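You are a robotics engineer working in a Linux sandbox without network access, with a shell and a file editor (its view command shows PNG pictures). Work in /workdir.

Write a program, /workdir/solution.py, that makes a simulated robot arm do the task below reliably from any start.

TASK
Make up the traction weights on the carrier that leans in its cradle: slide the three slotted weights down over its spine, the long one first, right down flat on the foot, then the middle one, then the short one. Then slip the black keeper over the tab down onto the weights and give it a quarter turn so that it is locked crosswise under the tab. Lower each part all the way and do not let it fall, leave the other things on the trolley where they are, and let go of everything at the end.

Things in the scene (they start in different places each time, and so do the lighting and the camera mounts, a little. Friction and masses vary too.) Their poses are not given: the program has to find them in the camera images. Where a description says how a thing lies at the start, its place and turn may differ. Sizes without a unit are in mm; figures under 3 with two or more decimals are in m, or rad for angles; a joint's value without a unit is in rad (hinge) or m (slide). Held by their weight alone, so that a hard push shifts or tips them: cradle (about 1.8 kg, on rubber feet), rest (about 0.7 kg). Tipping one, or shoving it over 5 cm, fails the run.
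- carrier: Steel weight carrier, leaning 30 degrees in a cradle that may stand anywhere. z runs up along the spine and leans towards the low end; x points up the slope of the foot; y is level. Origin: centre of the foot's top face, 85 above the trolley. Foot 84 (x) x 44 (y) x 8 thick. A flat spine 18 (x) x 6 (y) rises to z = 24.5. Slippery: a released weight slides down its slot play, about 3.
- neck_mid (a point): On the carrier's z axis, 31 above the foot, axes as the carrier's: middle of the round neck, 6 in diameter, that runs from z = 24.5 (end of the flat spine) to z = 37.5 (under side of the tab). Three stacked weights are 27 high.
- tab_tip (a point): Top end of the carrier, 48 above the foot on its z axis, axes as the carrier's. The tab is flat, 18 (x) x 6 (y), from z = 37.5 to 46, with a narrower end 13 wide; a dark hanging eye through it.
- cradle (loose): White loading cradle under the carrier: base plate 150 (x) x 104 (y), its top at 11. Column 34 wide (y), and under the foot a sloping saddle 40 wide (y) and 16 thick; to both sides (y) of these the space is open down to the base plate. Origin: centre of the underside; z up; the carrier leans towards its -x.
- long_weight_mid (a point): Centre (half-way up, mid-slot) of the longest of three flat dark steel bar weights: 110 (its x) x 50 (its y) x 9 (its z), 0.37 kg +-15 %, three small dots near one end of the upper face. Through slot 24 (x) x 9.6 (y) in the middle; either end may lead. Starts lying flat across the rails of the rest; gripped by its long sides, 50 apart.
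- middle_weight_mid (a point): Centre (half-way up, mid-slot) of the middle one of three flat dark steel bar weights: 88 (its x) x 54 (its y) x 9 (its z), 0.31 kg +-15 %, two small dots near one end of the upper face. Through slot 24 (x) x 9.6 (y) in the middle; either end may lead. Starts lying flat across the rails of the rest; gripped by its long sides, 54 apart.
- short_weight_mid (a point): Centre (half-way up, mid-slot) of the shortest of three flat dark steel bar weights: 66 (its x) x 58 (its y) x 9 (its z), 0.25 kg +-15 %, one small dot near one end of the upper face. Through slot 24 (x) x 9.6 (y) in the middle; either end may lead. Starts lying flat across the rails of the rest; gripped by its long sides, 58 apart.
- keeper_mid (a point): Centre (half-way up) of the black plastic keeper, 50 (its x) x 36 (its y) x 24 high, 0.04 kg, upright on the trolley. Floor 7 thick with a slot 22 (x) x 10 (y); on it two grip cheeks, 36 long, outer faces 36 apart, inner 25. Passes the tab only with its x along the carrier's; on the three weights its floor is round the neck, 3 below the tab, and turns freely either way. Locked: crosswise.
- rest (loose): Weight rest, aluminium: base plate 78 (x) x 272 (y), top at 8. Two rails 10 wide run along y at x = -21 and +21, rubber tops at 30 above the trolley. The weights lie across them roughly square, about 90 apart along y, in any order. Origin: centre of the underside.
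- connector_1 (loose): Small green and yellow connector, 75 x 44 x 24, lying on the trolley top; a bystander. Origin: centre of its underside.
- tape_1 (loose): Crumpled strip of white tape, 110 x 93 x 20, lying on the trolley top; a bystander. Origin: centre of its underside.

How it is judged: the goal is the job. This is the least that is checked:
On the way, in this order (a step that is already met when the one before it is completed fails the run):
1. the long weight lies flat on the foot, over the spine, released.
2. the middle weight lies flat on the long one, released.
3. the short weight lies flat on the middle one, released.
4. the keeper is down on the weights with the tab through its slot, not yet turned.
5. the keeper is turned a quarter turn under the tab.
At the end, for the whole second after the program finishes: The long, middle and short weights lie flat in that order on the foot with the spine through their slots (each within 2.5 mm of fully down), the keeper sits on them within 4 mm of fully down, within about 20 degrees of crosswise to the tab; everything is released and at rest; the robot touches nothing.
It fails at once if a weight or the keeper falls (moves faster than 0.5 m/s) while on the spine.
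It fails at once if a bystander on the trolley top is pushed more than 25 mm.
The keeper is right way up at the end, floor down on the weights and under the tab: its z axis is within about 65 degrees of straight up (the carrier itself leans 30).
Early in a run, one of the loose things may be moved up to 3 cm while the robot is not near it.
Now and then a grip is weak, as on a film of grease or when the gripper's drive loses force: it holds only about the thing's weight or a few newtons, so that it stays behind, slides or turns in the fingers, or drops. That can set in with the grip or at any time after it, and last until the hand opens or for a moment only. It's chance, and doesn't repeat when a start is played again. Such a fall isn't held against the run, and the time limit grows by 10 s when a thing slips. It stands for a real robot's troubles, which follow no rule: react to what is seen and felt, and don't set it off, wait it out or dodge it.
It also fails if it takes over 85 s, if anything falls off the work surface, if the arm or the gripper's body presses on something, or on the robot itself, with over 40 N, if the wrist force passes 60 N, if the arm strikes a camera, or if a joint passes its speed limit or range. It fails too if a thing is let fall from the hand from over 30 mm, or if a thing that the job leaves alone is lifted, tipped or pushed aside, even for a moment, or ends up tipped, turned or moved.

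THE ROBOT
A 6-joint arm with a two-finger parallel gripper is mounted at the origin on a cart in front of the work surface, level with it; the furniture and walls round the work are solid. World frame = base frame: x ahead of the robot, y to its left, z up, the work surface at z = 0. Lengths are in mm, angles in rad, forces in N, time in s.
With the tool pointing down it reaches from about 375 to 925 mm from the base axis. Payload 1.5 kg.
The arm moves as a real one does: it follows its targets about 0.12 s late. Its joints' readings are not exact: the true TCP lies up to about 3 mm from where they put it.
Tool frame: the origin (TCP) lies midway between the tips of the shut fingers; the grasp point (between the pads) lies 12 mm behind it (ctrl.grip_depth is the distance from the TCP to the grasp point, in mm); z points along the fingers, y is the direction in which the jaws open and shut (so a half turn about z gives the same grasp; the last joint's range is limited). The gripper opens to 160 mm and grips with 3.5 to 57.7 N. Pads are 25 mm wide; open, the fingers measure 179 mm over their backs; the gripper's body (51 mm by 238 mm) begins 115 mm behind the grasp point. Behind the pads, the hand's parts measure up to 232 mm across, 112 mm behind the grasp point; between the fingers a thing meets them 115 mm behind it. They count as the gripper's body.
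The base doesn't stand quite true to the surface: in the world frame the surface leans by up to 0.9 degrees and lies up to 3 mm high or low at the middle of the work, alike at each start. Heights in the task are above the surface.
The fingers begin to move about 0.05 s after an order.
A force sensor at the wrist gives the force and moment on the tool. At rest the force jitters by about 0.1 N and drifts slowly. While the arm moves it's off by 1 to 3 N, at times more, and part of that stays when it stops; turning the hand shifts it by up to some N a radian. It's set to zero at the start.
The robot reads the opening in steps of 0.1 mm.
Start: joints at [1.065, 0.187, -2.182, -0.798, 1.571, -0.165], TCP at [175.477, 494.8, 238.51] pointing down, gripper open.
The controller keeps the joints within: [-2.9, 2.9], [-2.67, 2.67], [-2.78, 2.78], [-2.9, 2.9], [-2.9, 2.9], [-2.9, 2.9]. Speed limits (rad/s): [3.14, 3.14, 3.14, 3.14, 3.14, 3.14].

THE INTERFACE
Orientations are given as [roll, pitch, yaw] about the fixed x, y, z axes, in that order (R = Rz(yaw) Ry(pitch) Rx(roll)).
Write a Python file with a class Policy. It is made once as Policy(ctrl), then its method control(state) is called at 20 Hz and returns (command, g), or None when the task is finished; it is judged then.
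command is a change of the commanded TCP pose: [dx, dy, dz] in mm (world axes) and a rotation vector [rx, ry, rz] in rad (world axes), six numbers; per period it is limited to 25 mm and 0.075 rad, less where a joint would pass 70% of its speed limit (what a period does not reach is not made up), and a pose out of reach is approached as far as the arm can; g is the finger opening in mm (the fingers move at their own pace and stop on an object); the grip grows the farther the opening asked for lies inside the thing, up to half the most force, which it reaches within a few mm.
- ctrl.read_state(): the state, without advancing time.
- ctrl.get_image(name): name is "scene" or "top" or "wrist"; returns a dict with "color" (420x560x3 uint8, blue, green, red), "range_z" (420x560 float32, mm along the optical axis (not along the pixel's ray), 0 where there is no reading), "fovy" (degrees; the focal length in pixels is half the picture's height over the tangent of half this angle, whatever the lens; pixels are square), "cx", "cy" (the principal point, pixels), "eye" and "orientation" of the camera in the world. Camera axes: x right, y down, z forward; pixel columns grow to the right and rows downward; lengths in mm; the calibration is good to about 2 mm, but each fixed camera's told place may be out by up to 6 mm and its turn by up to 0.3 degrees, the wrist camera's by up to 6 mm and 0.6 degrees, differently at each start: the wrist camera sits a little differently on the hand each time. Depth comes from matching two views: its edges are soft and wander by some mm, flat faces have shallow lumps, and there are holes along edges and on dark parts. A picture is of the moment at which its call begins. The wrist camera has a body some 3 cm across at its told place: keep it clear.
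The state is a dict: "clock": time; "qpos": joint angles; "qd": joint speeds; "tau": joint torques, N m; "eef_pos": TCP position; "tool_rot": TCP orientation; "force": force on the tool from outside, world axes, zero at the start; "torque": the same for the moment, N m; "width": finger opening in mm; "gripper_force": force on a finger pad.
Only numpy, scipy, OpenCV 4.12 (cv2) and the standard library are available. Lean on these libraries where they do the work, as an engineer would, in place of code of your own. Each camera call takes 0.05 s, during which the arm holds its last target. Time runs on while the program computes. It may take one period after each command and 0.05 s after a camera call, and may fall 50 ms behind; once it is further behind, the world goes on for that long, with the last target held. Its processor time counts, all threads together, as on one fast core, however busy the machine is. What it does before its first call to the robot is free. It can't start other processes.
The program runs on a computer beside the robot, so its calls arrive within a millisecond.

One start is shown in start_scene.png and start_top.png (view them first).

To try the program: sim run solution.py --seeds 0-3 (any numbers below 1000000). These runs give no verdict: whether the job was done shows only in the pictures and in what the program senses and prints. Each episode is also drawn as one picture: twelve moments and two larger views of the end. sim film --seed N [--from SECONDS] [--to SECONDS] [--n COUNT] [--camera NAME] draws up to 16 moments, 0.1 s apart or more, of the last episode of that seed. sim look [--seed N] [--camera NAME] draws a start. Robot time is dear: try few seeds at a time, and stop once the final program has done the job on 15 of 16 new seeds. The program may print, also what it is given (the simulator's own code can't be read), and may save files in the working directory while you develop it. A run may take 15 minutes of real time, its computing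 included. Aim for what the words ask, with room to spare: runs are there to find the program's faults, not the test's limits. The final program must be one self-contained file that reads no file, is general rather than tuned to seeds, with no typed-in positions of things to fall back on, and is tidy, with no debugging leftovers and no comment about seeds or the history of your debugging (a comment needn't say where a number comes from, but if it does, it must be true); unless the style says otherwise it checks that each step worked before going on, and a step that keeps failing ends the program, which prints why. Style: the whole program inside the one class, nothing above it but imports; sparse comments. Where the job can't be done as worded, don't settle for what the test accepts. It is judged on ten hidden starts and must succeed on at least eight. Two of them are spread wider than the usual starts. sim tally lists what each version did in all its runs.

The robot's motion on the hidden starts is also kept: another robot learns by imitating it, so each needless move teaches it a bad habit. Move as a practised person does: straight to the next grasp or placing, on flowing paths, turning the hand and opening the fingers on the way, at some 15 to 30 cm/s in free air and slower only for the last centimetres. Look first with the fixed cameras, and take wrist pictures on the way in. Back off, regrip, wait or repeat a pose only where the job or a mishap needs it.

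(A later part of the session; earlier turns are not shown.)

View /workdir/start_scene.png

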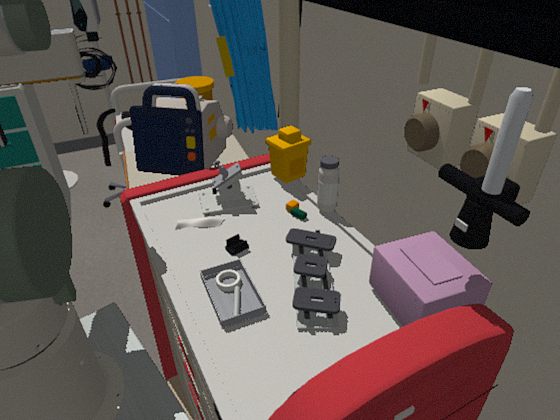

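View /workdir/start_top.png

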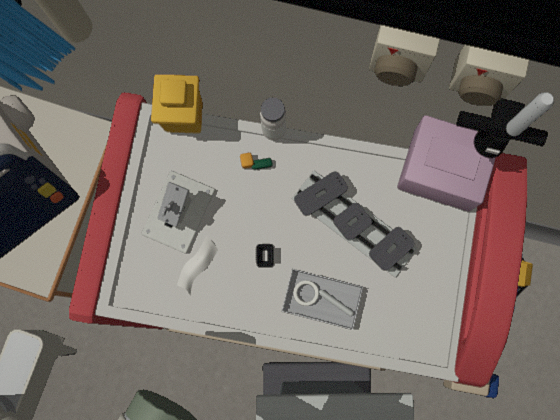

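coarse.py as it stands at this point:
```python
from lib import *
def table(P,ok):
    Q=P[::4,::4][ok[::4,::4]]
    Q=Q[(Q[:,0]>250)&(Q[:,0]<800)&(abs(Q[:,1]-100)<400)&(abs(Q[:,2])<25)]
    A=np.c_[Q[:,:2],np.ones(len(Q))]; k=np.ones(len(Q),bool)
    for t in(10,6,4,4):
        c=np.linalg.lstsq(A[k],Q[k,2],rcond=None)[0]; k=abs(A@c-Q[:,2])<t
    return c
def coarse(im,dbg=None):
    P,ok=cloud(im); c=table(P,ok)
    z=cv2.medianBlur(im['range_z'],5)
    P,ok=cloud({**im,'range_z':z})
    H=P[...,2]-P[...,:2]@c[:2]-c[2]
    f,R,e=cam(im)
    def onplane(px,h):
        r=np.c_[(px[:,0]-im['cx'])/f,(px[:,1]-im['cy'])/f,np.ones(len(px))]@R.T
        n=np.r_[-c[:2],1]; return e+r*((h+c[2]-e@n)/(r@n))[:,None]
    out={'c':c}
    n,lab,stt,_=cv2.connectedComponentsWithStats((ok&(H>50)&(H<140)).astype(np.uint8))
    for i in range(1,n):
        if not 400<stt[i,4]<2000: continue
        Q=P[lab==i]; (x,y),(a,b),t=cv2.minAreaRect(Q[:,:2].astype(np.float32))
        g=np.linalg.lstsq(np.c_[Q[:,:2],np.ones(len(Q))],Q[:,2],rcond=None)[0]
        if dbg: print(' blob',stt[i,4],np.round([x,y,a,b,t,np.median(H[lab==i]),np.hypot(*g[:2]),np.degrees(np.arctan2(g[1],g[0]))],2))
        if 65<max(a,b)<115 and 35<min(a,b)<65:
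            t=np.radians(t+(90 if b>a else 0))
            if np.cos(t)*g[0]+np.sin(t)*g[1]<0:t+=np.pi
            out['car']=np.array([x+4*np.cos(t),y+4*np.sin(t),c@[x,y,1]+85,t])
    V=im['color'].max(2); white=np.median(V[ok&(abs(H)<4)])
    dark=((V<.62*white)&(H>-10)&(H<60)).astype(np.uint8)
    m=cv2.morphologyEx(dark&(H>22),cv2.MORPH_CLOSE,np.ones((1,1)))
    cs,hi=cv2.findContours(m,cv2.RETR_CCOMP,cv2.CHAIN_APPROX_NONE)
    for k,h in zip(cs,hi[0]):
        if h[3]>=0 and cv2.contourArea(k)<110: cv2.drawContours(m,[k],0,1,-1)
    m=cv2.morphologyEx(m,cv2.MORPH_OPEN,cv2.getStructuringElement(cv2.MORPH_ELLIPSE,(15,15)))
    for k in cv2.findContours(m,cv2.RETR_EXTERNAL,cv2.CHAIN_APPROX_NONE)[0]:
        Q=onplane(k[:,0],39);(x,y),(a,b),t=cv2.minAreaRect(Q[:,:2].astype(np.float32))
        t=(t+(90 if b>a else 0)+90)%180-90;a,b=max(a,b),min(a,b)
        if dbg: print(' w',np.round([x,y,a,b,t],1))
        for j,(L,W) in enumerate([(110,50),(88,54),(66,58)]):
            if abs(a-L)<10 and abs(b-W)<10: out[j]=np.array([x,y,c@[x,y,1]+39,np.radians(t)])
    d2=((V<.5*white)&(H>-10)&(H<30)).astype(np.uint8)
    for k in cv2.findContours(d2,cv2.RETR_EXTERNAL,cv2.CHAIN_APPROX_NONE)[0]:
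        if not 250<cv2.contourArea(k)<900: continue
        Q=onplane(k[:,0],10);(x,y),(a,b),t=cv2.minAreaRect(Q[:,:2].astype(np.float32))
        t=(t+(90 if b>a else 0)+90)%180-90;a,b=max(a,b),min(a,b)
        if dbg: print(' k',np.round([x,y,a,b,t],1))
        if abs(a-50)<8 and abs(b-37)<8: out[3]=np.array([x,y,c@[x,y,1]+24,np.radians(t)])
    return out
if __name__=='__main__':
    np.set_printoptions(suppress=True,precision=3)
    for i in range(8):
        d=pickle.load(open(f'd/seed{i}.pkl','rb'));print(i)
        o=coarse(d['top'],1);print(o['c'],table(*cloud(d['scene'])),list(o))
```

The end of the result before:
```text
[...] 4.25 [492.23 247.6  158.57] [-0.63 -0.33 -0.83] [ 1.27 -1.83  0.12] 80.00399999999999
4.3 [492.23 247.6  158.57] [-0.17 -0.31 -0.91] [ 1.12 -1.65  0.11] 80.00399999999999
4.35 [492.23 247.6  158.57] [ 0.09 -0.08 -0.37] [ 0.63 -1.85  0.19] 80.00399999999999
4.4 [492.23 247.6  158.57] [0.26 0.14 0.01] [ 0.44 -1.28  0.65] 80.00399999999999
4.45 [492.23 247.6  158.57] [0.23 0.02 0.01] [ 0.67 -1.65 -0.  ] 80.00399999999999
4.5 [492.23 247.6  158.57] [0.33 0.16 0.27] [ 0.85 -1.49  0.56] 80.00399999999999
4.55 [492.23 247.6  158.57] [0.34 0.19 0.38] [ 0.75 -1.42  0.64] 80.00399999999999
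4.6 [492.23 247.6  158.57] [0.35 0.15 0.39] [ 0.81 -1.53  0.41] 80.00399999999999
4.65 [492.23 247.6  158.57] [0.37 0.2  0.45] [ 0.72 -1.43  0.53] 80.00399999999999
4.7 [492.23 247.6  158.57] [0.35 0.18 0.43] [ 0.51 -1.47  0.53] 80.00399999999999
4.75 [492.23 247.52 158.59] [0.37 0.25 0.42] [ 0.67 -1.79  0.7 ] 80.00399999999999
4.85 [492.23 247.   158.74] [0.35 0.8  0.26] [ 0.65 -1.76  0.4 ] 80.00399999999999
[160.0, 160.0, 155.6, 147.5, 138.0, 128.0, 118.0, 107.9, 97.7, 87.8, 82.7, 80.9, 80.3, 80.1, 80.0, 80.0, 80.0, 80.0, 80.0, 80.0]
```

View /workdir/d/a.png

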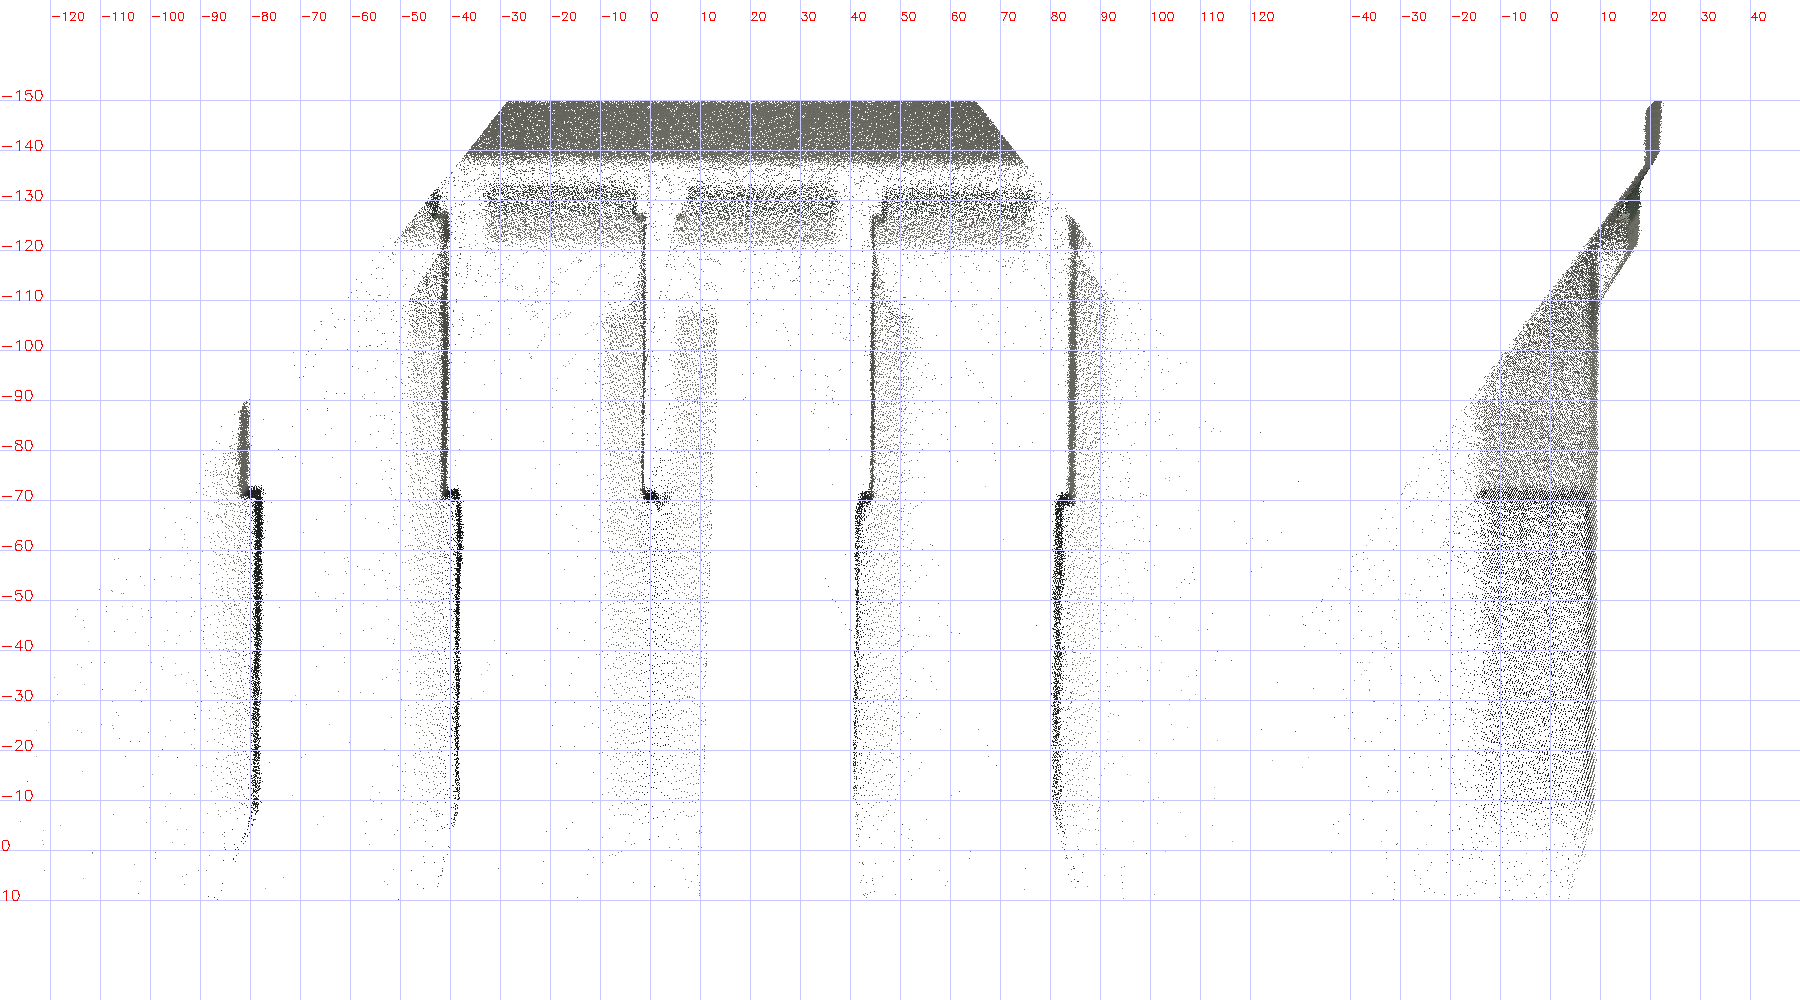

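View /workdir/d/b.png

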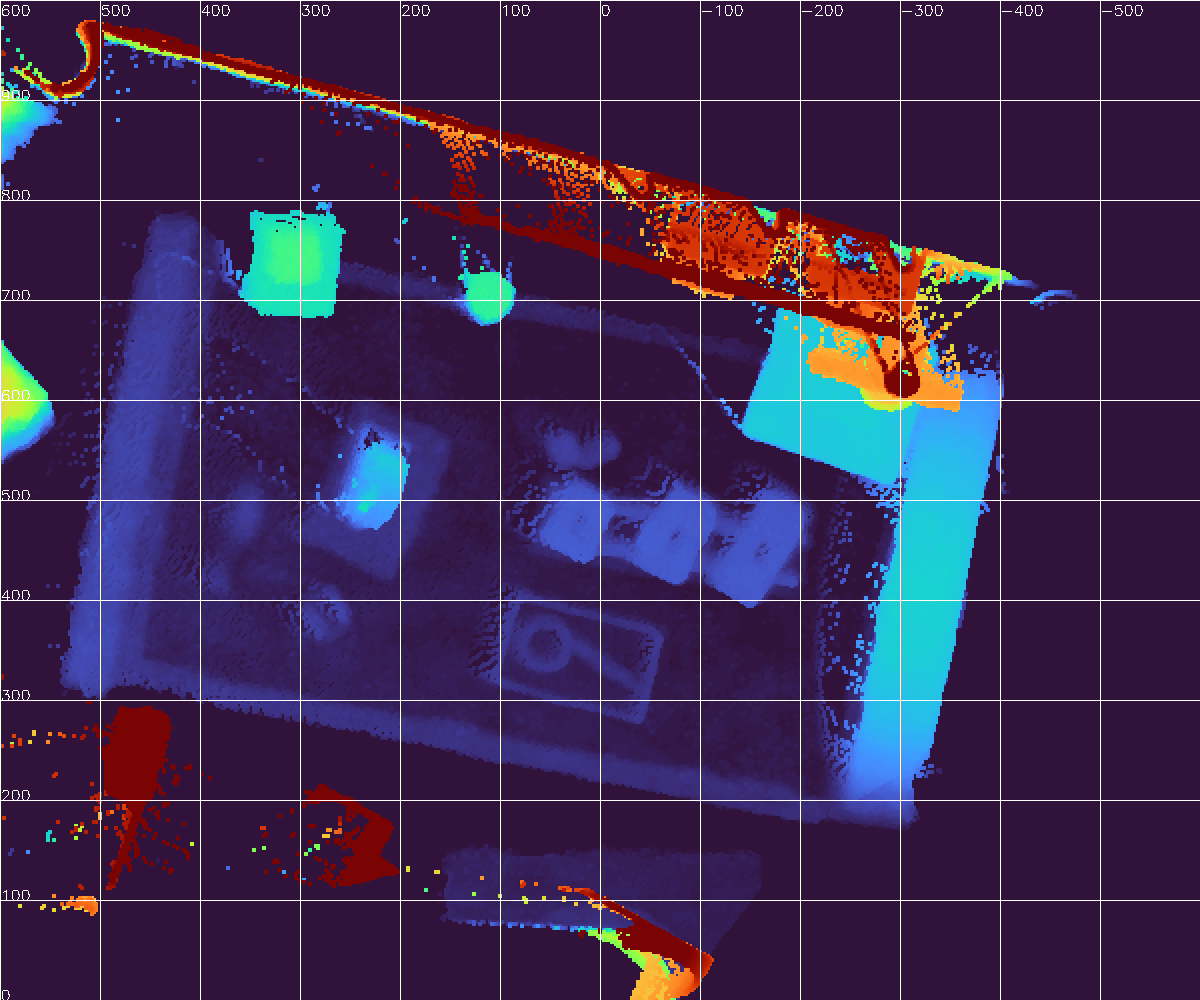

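```bash
cd /workdir; cat > per.py <<'E'
import cv2, numpy as np
from scipy.spatial.transform import Rotation as Rot
from types import SimpleNamespace as NS
class Per:
    @staticmethod
    def pose(p=(0, 0, 0), rotvec=(0, 0, 0)):
        T = np.eye(4)
        T[:3, :3] = cv2.Rodrigues(np.array(rotvec, float))[0]
        T[:3, 3] = p
        return T
    @staticmethod
    def turn(T):
        return Rot.from_matrix(T[:3, :3]).as_rotvec()
    @staticmethod
    def apply(T, pts):
        return pts @ T[:3, :3].T + T[:3, 3]
    @staticmethod
    def block(x0, x1, y0, y1, z0, z1, r=0):
        a = np.linspace(0, np.pi / 2, 4 if r else 1)
        ring = np.vstack([np.c_[x + r * np.cos(a + i * np.pi / 2), y + r * np.sin(a + i * np.pi / 2)]
                          for i, (x, y) in enumerate([(x1 - r, y1 - r), (x0 + r, y1 - r), (x0 + r, y0 + r), (x1 - r, y0 + r)])])
        return np.vstack([np.c_[ring, np.full(len(ring), z)] for z in (z0, z1)])
    @staticmethod
    def patch(x0, x1, y0, y1, z, step=4):
        x, y = np.meshgrid(np.linspace(x0, x1, int((x1 - x0) / step) + 1), np.linspace(y0, y1, int((y1 - y0) / step) + 1))
        return np.c_[x.ravel(), y.ravel(), np.full(x.size, z), np.tile([0, 0, 1], (x.size, 1))]
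    def view(self, im, st):
        v = NS(f=210 / np.tan(np.radians(im['fovy']) / 2), c=np.array([im['cx'], im['cy']]))
        v.T = self.pose(im['eye'], Rot.from_euler('xyz', im['orientation']).as_rotvec())
        v.hand = self.pose(st['eef_pos'], Rot.from_euler('xyz', st['tool_rot']).as_rotvec())
        v.width = st['width']
        v.grey = cv2.GaussianBlur(im['color'].max(2).astype(np.float32), (3, 3), .6)
        z = im['range_z']
        v.z = np.where(z > 0, z, cv2.blur(z, (5, 5)) / np.maximum(cv2.blur((z > 0).astype(np.float32), (5, 5)), 1e-3))
        v.color=im['color']
        return v
    @staticmethod
    def project(v, pts):
        return pts[:, :2] / np.maximum(pts[:, 2:], 1) * v.f + v.c
    @staticmethod
    def sample(img, uv):
        return cv2.remap(img, uv.astype(np.float32).reshape(len(uv), -1, 2), None, cv2.INTER_LINEAR, borderMode=cv2.BORDER_REPLICATE)
    def hull(self, v, pts):
        uv = self.project(v, pts)
        i = cv2.convexHull(uv.astype(np.float32), returnPoints=False)[:, 0]
        d = np.roll(uv[i], -1, 0) - uv[i]
        n = np.c_[d[:, 1], -d[:, 0]] / np.linalg.norm(d, axis=1)[:, None]
        return NS(pts=pts[i], n=n, d=(uv[i] * n).sum(1), length=np.linalg.norm(d, axis=1))
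    @staticmethod
    def outside(h, uv):
        return (uv @ h.n.T - h.d).max(1)
    def outline(self, v, C, model, screens):
        solids = [self.hull(v, self.apply(C, s)) for s in model.solids]
        rims = [self.hull(v, self.apply(C, s)) for s in model.rims]
        pts, normals = [], []
        for k, h in enumerate(solids + rims):
            count = (h.length / 3 + .3).astype(int)
            i = np.repeat(np.arange(len(count)), count)
            t = (np.arange(len(i)) - (np.cumsum(count) - count)[i] + 1) / (count[i] + 1)
            p = h.pts[i] + (np.roll(h.pts, -1, 0) - h.pts)[i] * t[:, None]
            uv = self.project(v, p)
            keep = (uv > 6).all(1) & (uv < (554, 414)).all(1)
            hole = k >= len(solids)
            for o in screens:
                keep &= self.outside(o, uv) > 3
            for o in solids[hole:]:
                if o is not h:
                    keep &= self.outside(o, uv) > -.2
            for o in rims if hole else ():
                keep &= self.outside(o, uv) < .01
            pts.append(p[keep])
            normals.append(h.n[i][keep] * (-1 if hole else 1))
        return np.vstack(pts), np.vstack(normals)
    def edges(self, img, uv, n, reach, least):
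        s = np.arange(-reach - 1.5, reach + 1.6, .5)
        line = self.sample(img, uv[:, None] + n[:, None] * s[:, None])
        g = line[:, 4:] - line[:, :-4]
        s = s[2:-2]
        i = np.argmax(np.minimum(g, 1e9)[:, 1:-1] / (1 + (s[1:-1] / reach) ** 2), 1) + 1
        r = np.arange(len(i))
        i = np.clip(i + np.argmax([g[r, i - 1], g[r, i], g[r, i + 1]], 0) - 1, 1, len(s) - 2)
        a, b, c = g[r, i - 1], g[r, i], g[r, i + 1]
        ok = (b > least) & (b >= a) & (b >= c)
        return s[i] + .25 * (c - a) / np.maximum(2 * b - a - c, 1e-6), ok
    def fingers(self, width):
        w = width / 2
        return [self.block(-13, 13, w, w + 10, -125, 0), self.block(-13, 13, -w - 10, -w, -125, 0), self.block(-25, 25, -119, 119, -160, -122)]
    def fit(self, v, T, model, sigma, reaches=(6, 3, 2), screens=None, dbg=None):
        eye = np.linalg.inv(v.T)
        C0 = C = eye @ T
        if screens is None:
            screens = [self.hull(v, self.apply(eye @ v.hand, b)) for b in self.fingers(v.width)]
        prior = np.diag(1 / np.square(sigma))
        for reach in reaches:
            p, n = self.outline(v, C, model, screens)
            if len(p) < 12:
                return None
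            uv = self.project(v, p)
            seen = self.sample(v.z, uv[:, None] + n[:, None] * np.array([-2, 0, 2])[:, None]).min(1) > p[:, 2] - model.slack - 2*reach
            g = np.c_[n * v.f / p[:, 2:], -(n * (uv - v.c)).sum(1) / p[:, 2]]
            rows = []
            for img, least, noise in ((v.grey, 8, model.noise[0]), (v.z, 1.5, model.noise[1])):
                if noise:
                    e, ok = self.edges(img, uv, n, reach, least)
                    ok &= seen
                    rows.append((p[ok], g[ok], e[ok], np.full(ok.sum(), noise)))
                    if dbg is not None and reach==reaches[-1]: dbg.append((uv[ok],n[ok],e[ok]))
            if len(model.faces):
                q, m = self.apply(C, model.faces[:, :3]), model.faces[:, 3:] @ C[:3, :3].T
                uq = self.project(v, q)
                dz = self.sample(v.z, uq)[:, 0] - q[:, 2]
                e = dz * (q * m).sum(1) / q[:, 2]
                ok = (abs(e) < 2 * reach) & (uq > 0).all(1) & (uq < (560, 420)).all(1)
                for o in screens:
                    ok &= self.outside(o, uq) > 3
                rows.append((q[ok], m[ok], e[ok], np.full(ok.sum(), 1.5)))
                if dbg is not None and reach==reaches[-1]: dbg.append(e[ok])
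            p, g, e, noise = (np.concatenate(a) for a in zip(*rows))
            p, g = (p - C[:3, 3]) @ C[:3, :3], g @ C[:3, :3]
            J = np.c_[g, np.cross(p, g)]
            D = np.linalg.inv(C0) @ C
            drift, step = np.r_[D[:3, 3], self.turn(D)], np.zeros(6)
            for scale in (reach, reach / 2, reach / 3, reach / 3):
                w = 1 / noise ** 2 / (1 + ((e - J @ step) / scale) ** 2)**1.5
                H = (J.T * w) @ J + prior
                step = np.linalg.solve(H, (J.T * w) @ e - prior @ drift)
            C = C @ self.pose(step[:3], step[3:])
        good=abs(e-J@step)<1.2
        return NS(T=v.T @ C, cov=np.linalg.inv(H), good=good.mean(), n=len(e))
    def pads(self,width,a=12.5,z0=0,z1=-70,t=3):
        w=width/2
        return NS(solids=[self.block(-a,a,w,w+t,z1,z0),self.block(-a,a,-w-t,-w,z1,z0)],rims=[],faces=[],noise=(.5,0),slack=999)
def draw(v,dbg,k=5,pad=12):
    pts=np.vstack([d[0] for d in dbg if isinstance(d,tuple)]);lo=np.maximum(pts.min(0).astype(int)-pad,0);hi=pts.max(0).astype(int)+pad
    c=cv2.resize(cv2.convertScaleAbs(v.color[lo[1]:hi[1],lo[0]:hi[0]],alpha=1.3),None,fx=k,fy=k,interpolation=cv2.INTER_CUBIC)
    for d,col in zip([d for d in dbg if isinstance(d,tuple)],[(0,255,0),(255,100,0)]*9):
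        for u,n,e in zip(*d):
            cv2.circle(c,tuple(((u-lo+.5)*k).astype(int)),1,(0,0,255),-1);cv2.circle(c,tuple(((u+n*e-lo+.5)*k).astype(int)),1,col,-1)
    return c
def mosaic(ims,W=1900):
    rows=[[]]
    for i in ims:
        if sum(a.shape[1] for a in rows[-1])+i.shape[1]>W and rows[-1]: rows.append([])
        rows[-1].append(i)
    out=[]
    for r in rows:
        c=np.zeros((max(a.shape[0] for a in r),max(W,r[0].shape[1]),3),np.uint8);x=0
        for a in r:c[:a.shape[0],x:x+a.shape[1]]=a;x+=a.shape[1]
        out.append(c[:,:W])
    return np.vstack(out)
E
cat > t1.py <<'E'
from per import *
import pickle
np.set_printoptions(suppress=True,precision=2,linewidth=150)
P=Per();out=[]
log,ims=pickle.load(open('d/ex1.pkl','rb'))
V=[P.view(d['wrist'],d['st']) for d in(pickle.load(open(f'd/seed{i}.pkl','rb')) for i in range(8))]+[P.view(w,st) for n,st,w in ims if n in('c75','c160','k40','w40')]
for i,v in enumerate(V):
    dbg=[]
    r=P.fit(v,v.hand,P.pads(v.width),[4,4,4,.006,.006,.006],(14,10,6,3,2.1,2),[],dbg)
    D=np.linalg.inv(v.hand)@r.T;print(D[:3,3],np.degrees(P.turn(D)),r.good,r.n,dbg[0][2].std())
    if i in(0,3,8,11):out.append(draw(v,dbg,4))
cv2.imwrite('d/a.png',mosaic(out))
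E
python3 t1.py
```

View /workdir/d/a.png

```text
[-2.09  0.97 -0.16] [ 0.4   0.03 -0.56] 0.98 100 0.3079496305857359
[-0.87 -5.29  1.32] [ 1.96 -1.2  -0.96] 0.8660714285714286 112 0.718436189836838
[-2.96  0.73  2.61] [-0.19 -0.01 -0.04] 0.979381443298969 97 0.32604486857782655
[ 1.35 -0.5  -1.07] [ 0.18 -0.12 -0.42] 1.0 99 0.2224064574267021
[ 2.35 -0.44  6.03] [ 0.11 -0.17 -0.63] 0.94 100 0.5528555441561834
[5.73 1.09 3.85] [-0.01  0.03 -0.05] 0.9223300970873787 103 0.5623903470551964
[ 1.04  0.67 -2.51] [ 1.77 -1.02 -0.84] 0.9285714285714286 112 0.604793561267684
[ 0.64 -2.    0.25] [-0.01 -0.25 -0.69] 0.9158878504672897 107 0.5267039160937895
[-4.04 -0.02  0.44] [ 1.41 -0.76  0.02] 0.95 100 0.4928248388309156
[-4.05  0.    0.42] [ 1.39 -0.74  0.05] 0.9574468085106383 94 0.43581345889601675
[-2.39  1.45  0.45] [-0.03  0.4  -0.22] 0.8952380952380953 105 0.5650092191794317
[-3.49  1.95  0.09] [-0.5  -0.44 -0.21] 0.8673469387755102 98 0.5986420520592858
```

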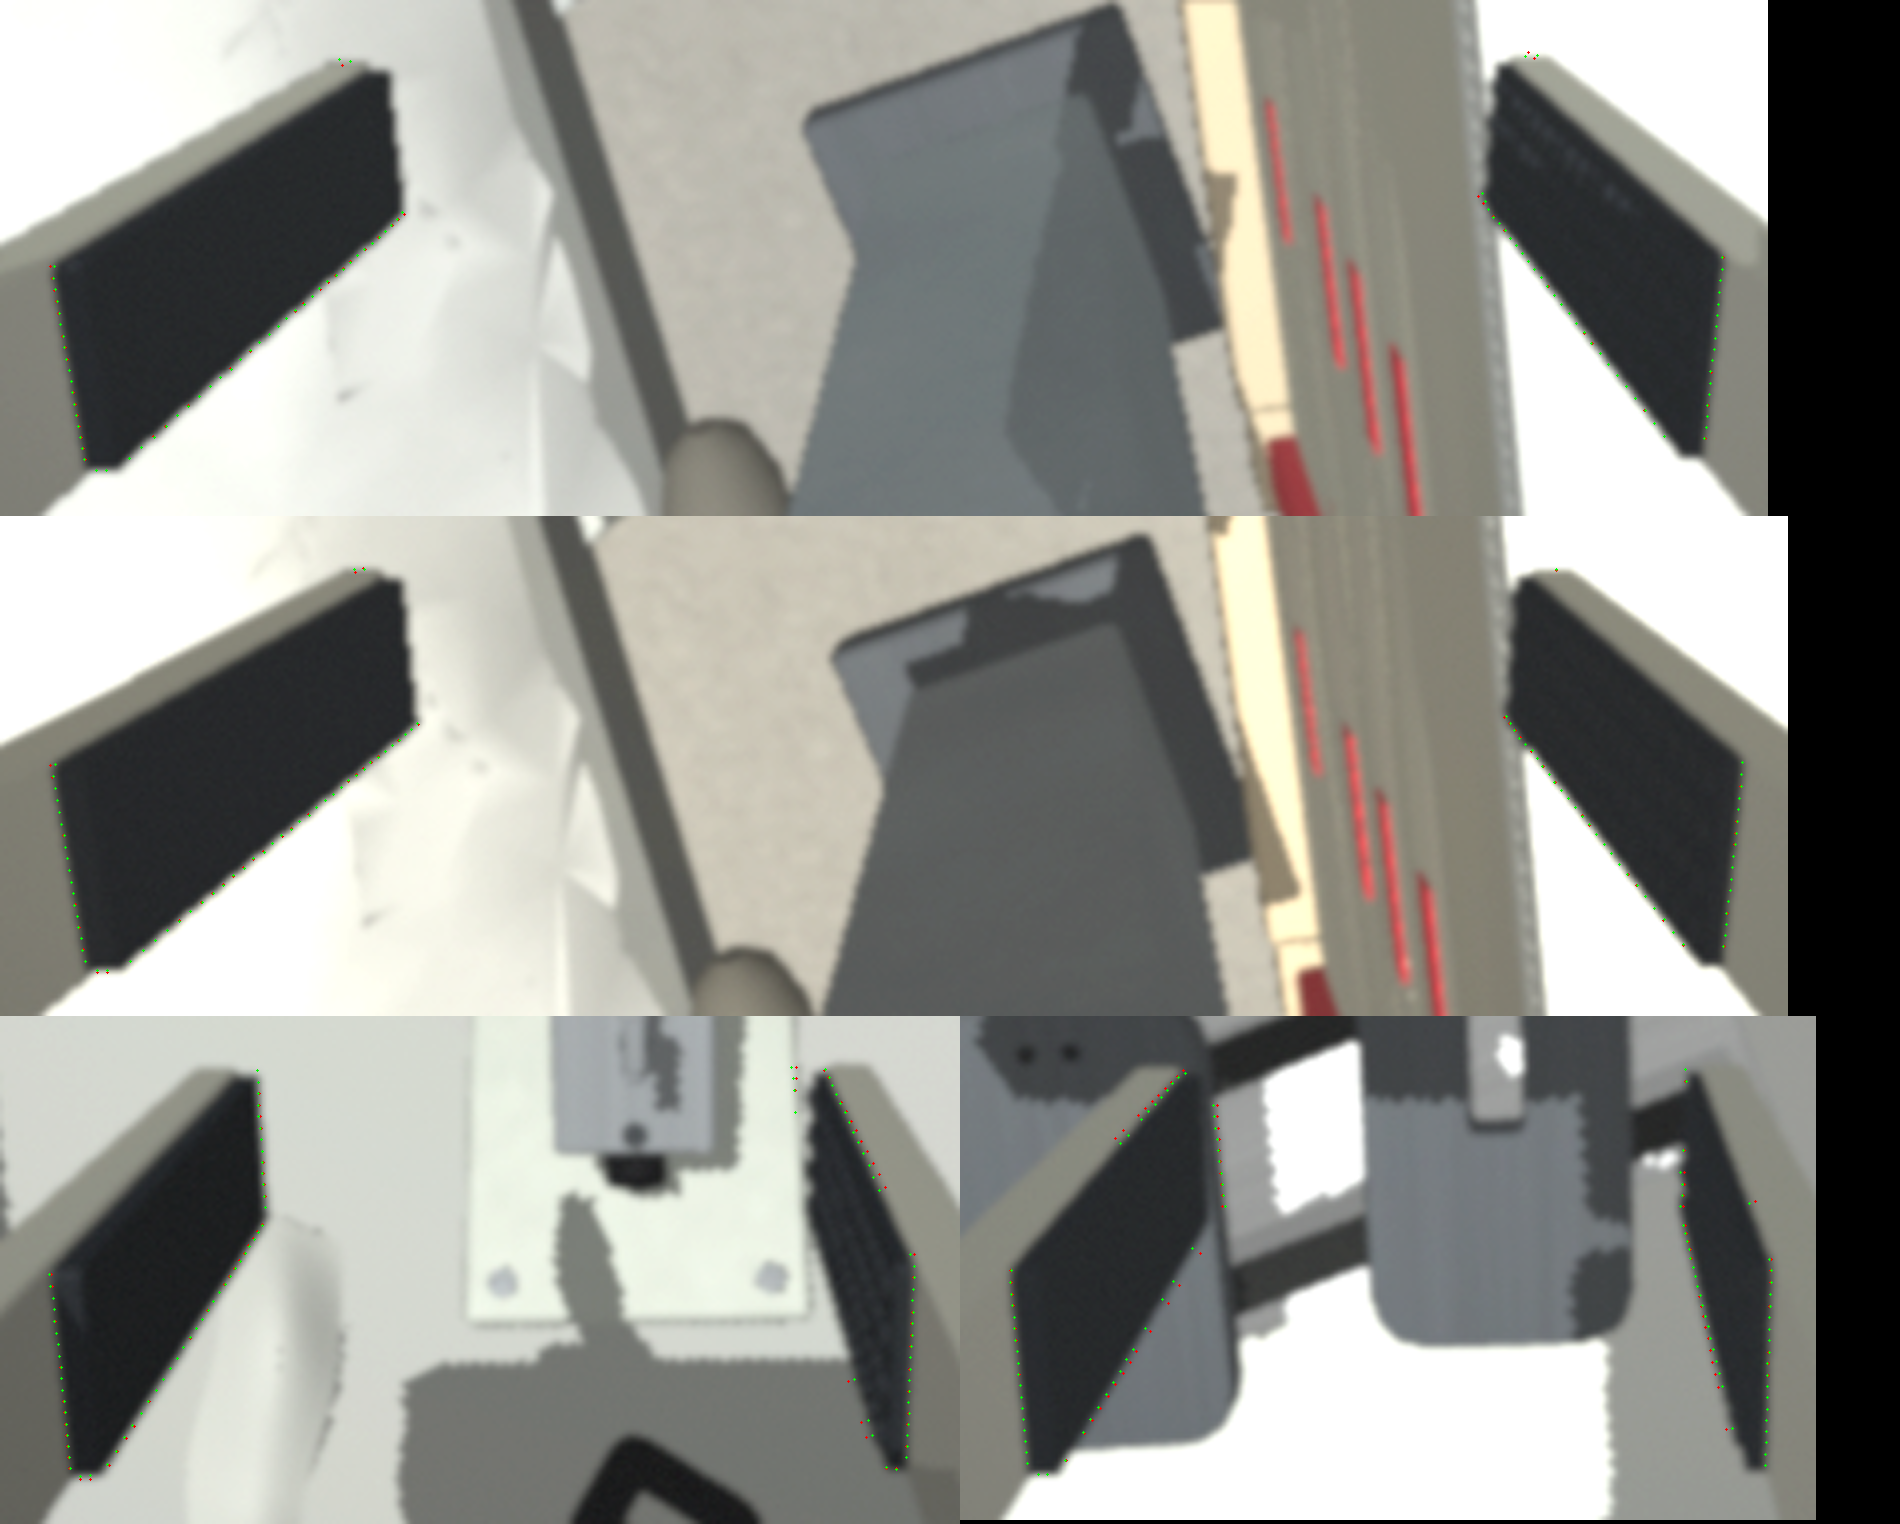

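```bash
cd /workdir; python3 - <<'E'
s=open('per.py').read()
s=s.replace("""        g = line[:, 4:] - line[:, :-4]
""","""        g = line[:, 4:] - line[:, :-4]
        score = g / (line[:, 4:] + line[:, :-4] + 10) ** 1.5
""").replace("np.minimum(g, 1e9)[:, 1:-1]","score[:, 1:-1]").replace("""        i = np.clip(i + np.argmax([g[r, i - 1], g[r, i], g[r, i + 1]], 0) - 1, 1, len(s) - 2)
""","""        for _ in range(3):
            i = np.clip(i + np.argmax([g[r, i - 1], g[r, i], g[r, i + 1]], 0) - 1, 1, len(s) - 2)
""").replace("def pads(self,width,a=12.5,z0=0,z1=-70,t=3):\n        w=width/2","def pads(self,width,a=12.5,z0=0,z1=-70,t=3,dw=0):\n        w=width/2+dw")
open('per.py','w').write(s)
E
cat > t1.py <<'E'
from per import *
import pickle
from scipy.optimize import minimize
np.set_printoptions(suppress=True,precision=2,linewidth=150)
P=Per();out=[]
log,ims=pickle.load(open('d/ex1.pkl','rb'))
V=[P.view(d['wrist'],d['st']) for d in(pickle.load(open(f'd/seed{i}.pkl','rb')) for i in range(8))]+[P.view(w,st) for n,st,w in ims if n in('c75','c160','k40','w40')]
def run(x,show=0):
  c=0
  for i,v in enumerate(V):
    dbg=[]
    r=P.fit(v,v.hand,P.pads(v.width,x[0],0,x[1],x[2],x[3]),[4,4,4,.006,.006,.006],(14,10,6,3,2.1,2),[],dbg)
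    D=np.linalg.inv(v.hand)@r.T;c+=np.mean(np.minimum(dbg[0][2]**2,1))
    if show:
      print(D[:3,3],np.degrees(P.turn(D)),r.good,r.n,dbg[0][2].std())
      if i in(0,3,8,11):out.append(draw(v,dbg,4))
  return c
x0=np.array([11.8,-68,3,0])
r=minimize(run,x0,method='Nelder-Mead',options=dict(initial_simplex=np.vstack([x0,x0+np.diag([.5,2,.5,.3])]),maxfev=150));print(r.x,r.fun)
run(r.x,1)
cv2.imwrite('d/a.png',mosaic(out))
E
python3 t1.py
```

View /workdir/d/a.png

```text
[ 12.79 -65.99   2.39  -0.11] 2.007555310366979
[-4.99  1.25 -5.37] [ 0.12 -0.19 -0.22] 0.9915254237288136 118 0.27800829750869976
[-0.92 -4.31 -4.48] [-0.01 -0.11 -0.4 ] 0.8571428571428571 147 0.7093558479335433
[-5.23  0.08 -1.47] [-1.2  -0.94  0.14] 0.7480314960629921 127 0.7151829150111775
[-1.56 -0.25 -6.28] [-0.05 -0.24 -0.11] 1.0 118 0.21184910985724667
[ 2.78 -0.19  0.81] [-0.1  -0.13 -0.57] 0.8623188405797102 138 0.7207030329598832
[ 6.14  1.34 -1.37] [-0.27  0.06  0.01] 0.8671328671328671 143 0.7060434160205928
[-0.88  2.6  -5.63] [ 0.23 -0.18 -0.59] 0.9727272727272728 110 0.38568255752604974
[-2.33 -1.68 -5.04] [-0.38 -0.41 -0.39] 0.9915254237288136 118 0.2861224875507847
[-4.55  1.39 -5.99] [ 0.32 -0.07  0.17] 0.9107142857142857 112 0.6250380844352471
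[-4.53  1.4  -5.98] [ 0.32 -0.1   0.08] 0.8974358974358975 117 0.6494295840772439
[-4.28  1.43 -6.15] [ 0.34 -0.07 -0.76] 0.967479674796748 123 0.42970915381162794
[-4.59  1.36 -6.13] [ 0.38 -0.17 -0.28] 0.8303571428571429 112 0.6391933066662251
```

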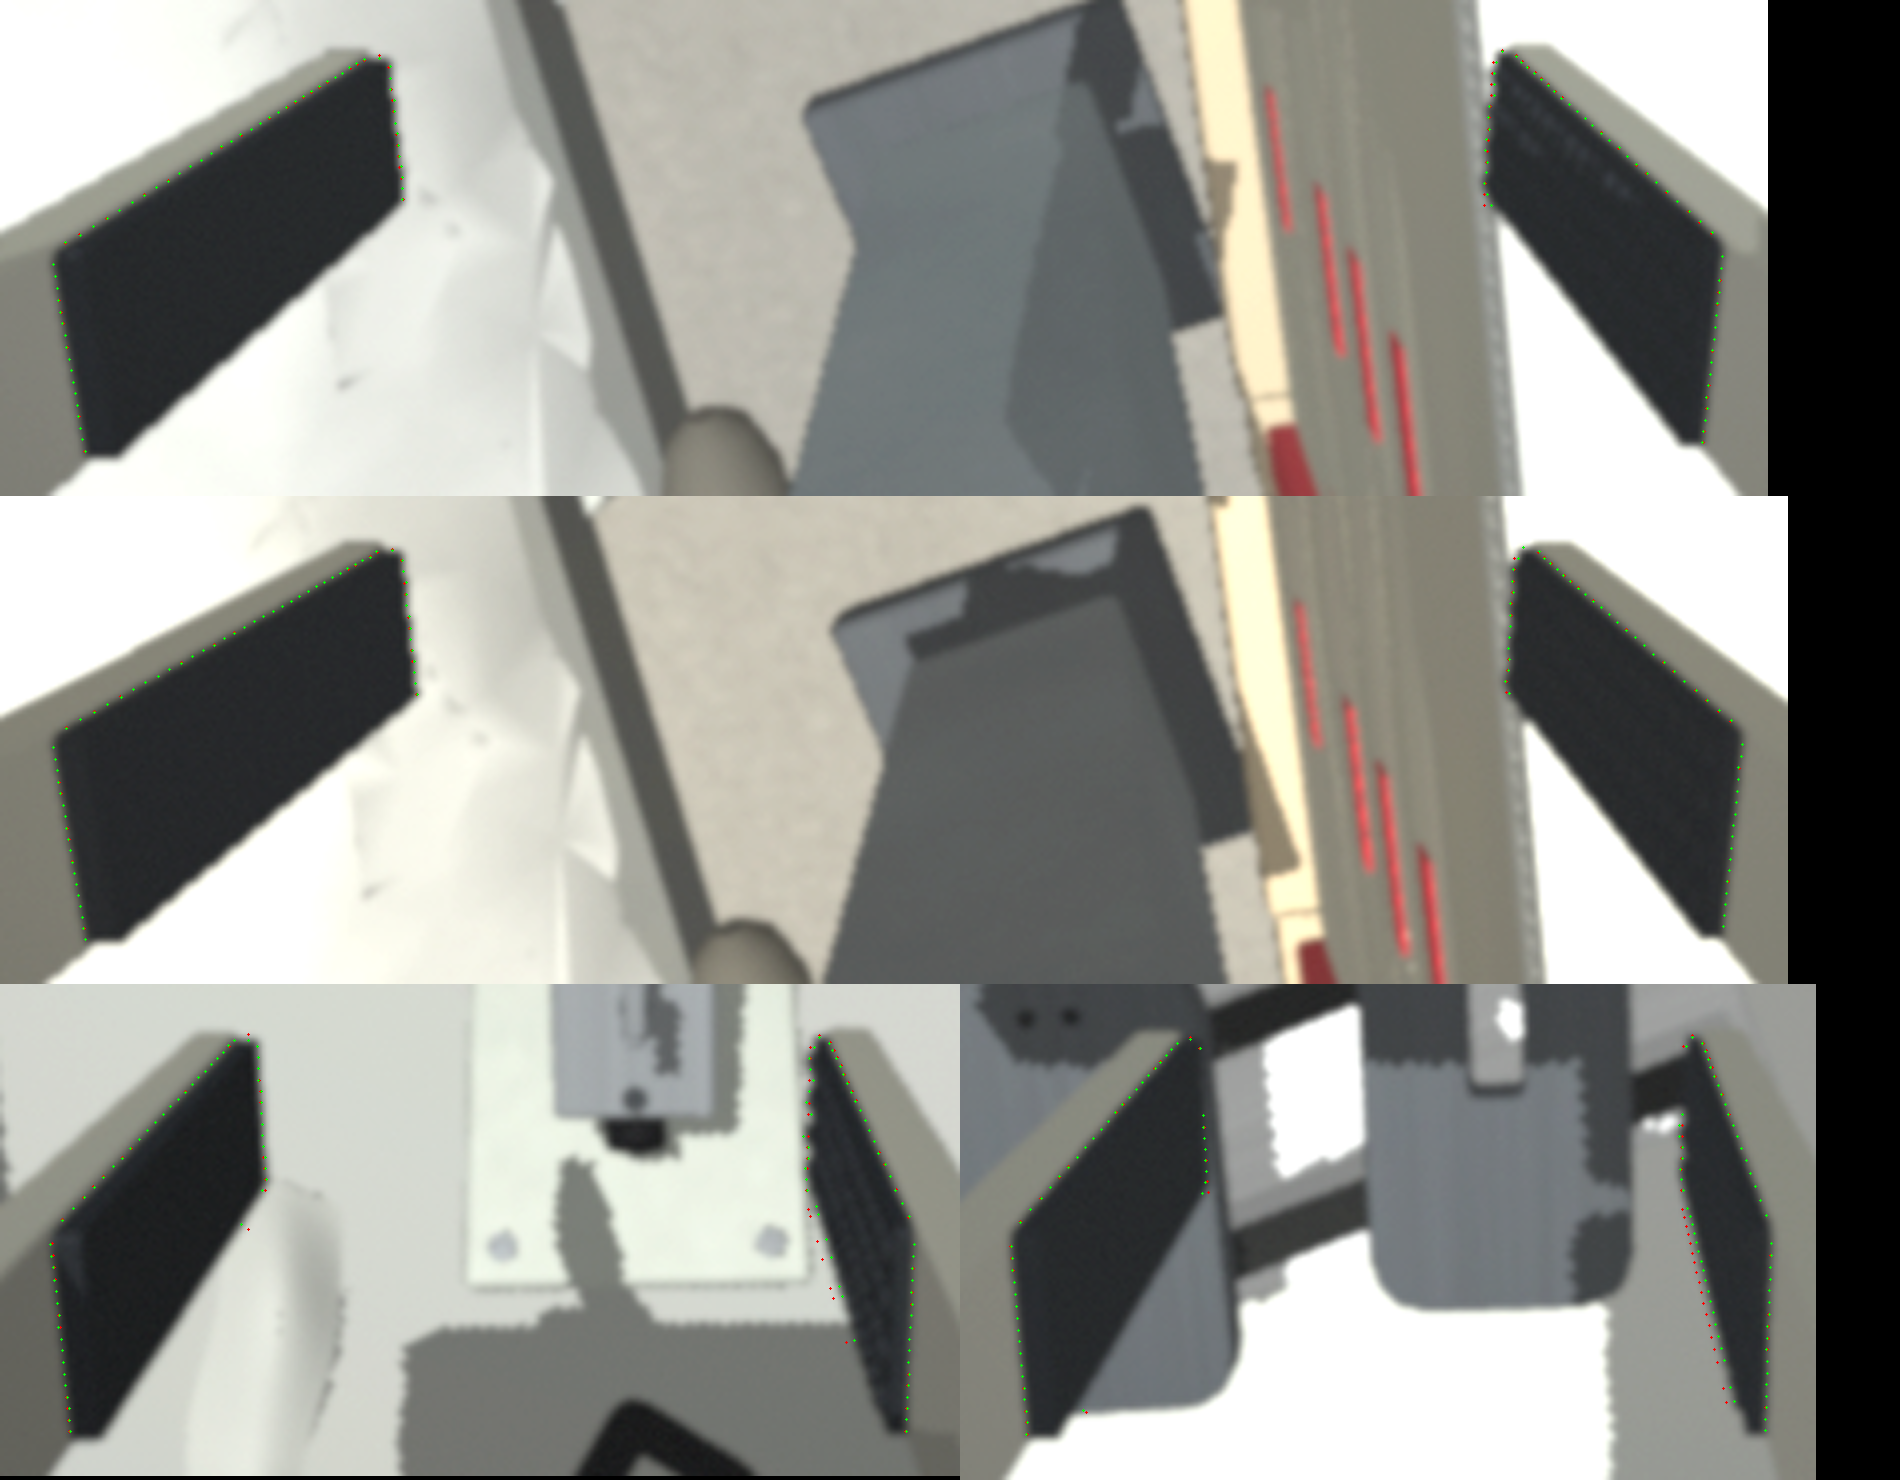

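```bash
cd /workdir; sed -i 's/x0=np.array(\[11.8,-68,3,0\])/x0=np.array([11.2,-65,3,0])/; s/np.diag(\[.5,2,.5,.3\])/np.diag([.2,1,.2,.1])/' t1.py; python3 t1.py
```

View /workdir/d/a.png

```text
[ 11.36 -66.68   2.36   0.19] 1.4057366026152882
[-3.61  1.16 -4.23] [ 0.27 -0.15 -0.35] 0.9943820224719101 178 0.37279277195085603
[-2.84 -4.41 -3.38] [ 0.08 -0.24 -0.3 ] 1.0 174 0.25816820072855107
[-4.13 -0.12 -0.13] [-0.63 -0.02 -0.53] 0.968944099378882 161 0.5773896277681007
[-0.12 -0.33 -5.15] [ 0.08 -0.17 -0.23] 0.9887640449438202 178 0.34412738351176114
[ 0.93 -0.26  1.91] [-0.03 -0.22 -0.47] 0.9879518072289156 166 0.3017932973017819
[ 4.22  1.24 -0.23] [-0.16 -0.05  0.12] 0.9940119760479041 167 0.33102272972430935
[-1.05  2.58 -4.56] [ 0.19 -0.15  0.46] 0.99375 160 0.2992168489685741
[-0.97 -1.78 -3.9 ] [-0.24 -0.38 -0.48] 0.9887005649717514 177 0.33445112256938886
[-3.54  1.25 -4.47] [ 0.35 -0.22 -0.39] 0.993421052631579 152 0.35763290923341423
[-3.52  1.26 -4.47] [ 0.35 -0.2  -0.4 ] 1.0 153 0.3410134320805632
[-3.75  1.2  -4.31] [ 0.39 -0.27 -0.38] 1.0 147 0.27501301713286747
[-3.67  1.16 -4.49] [ 0.45 -0.22 -0.52] 0.9858156028368794 141 0.3020110112398663
```

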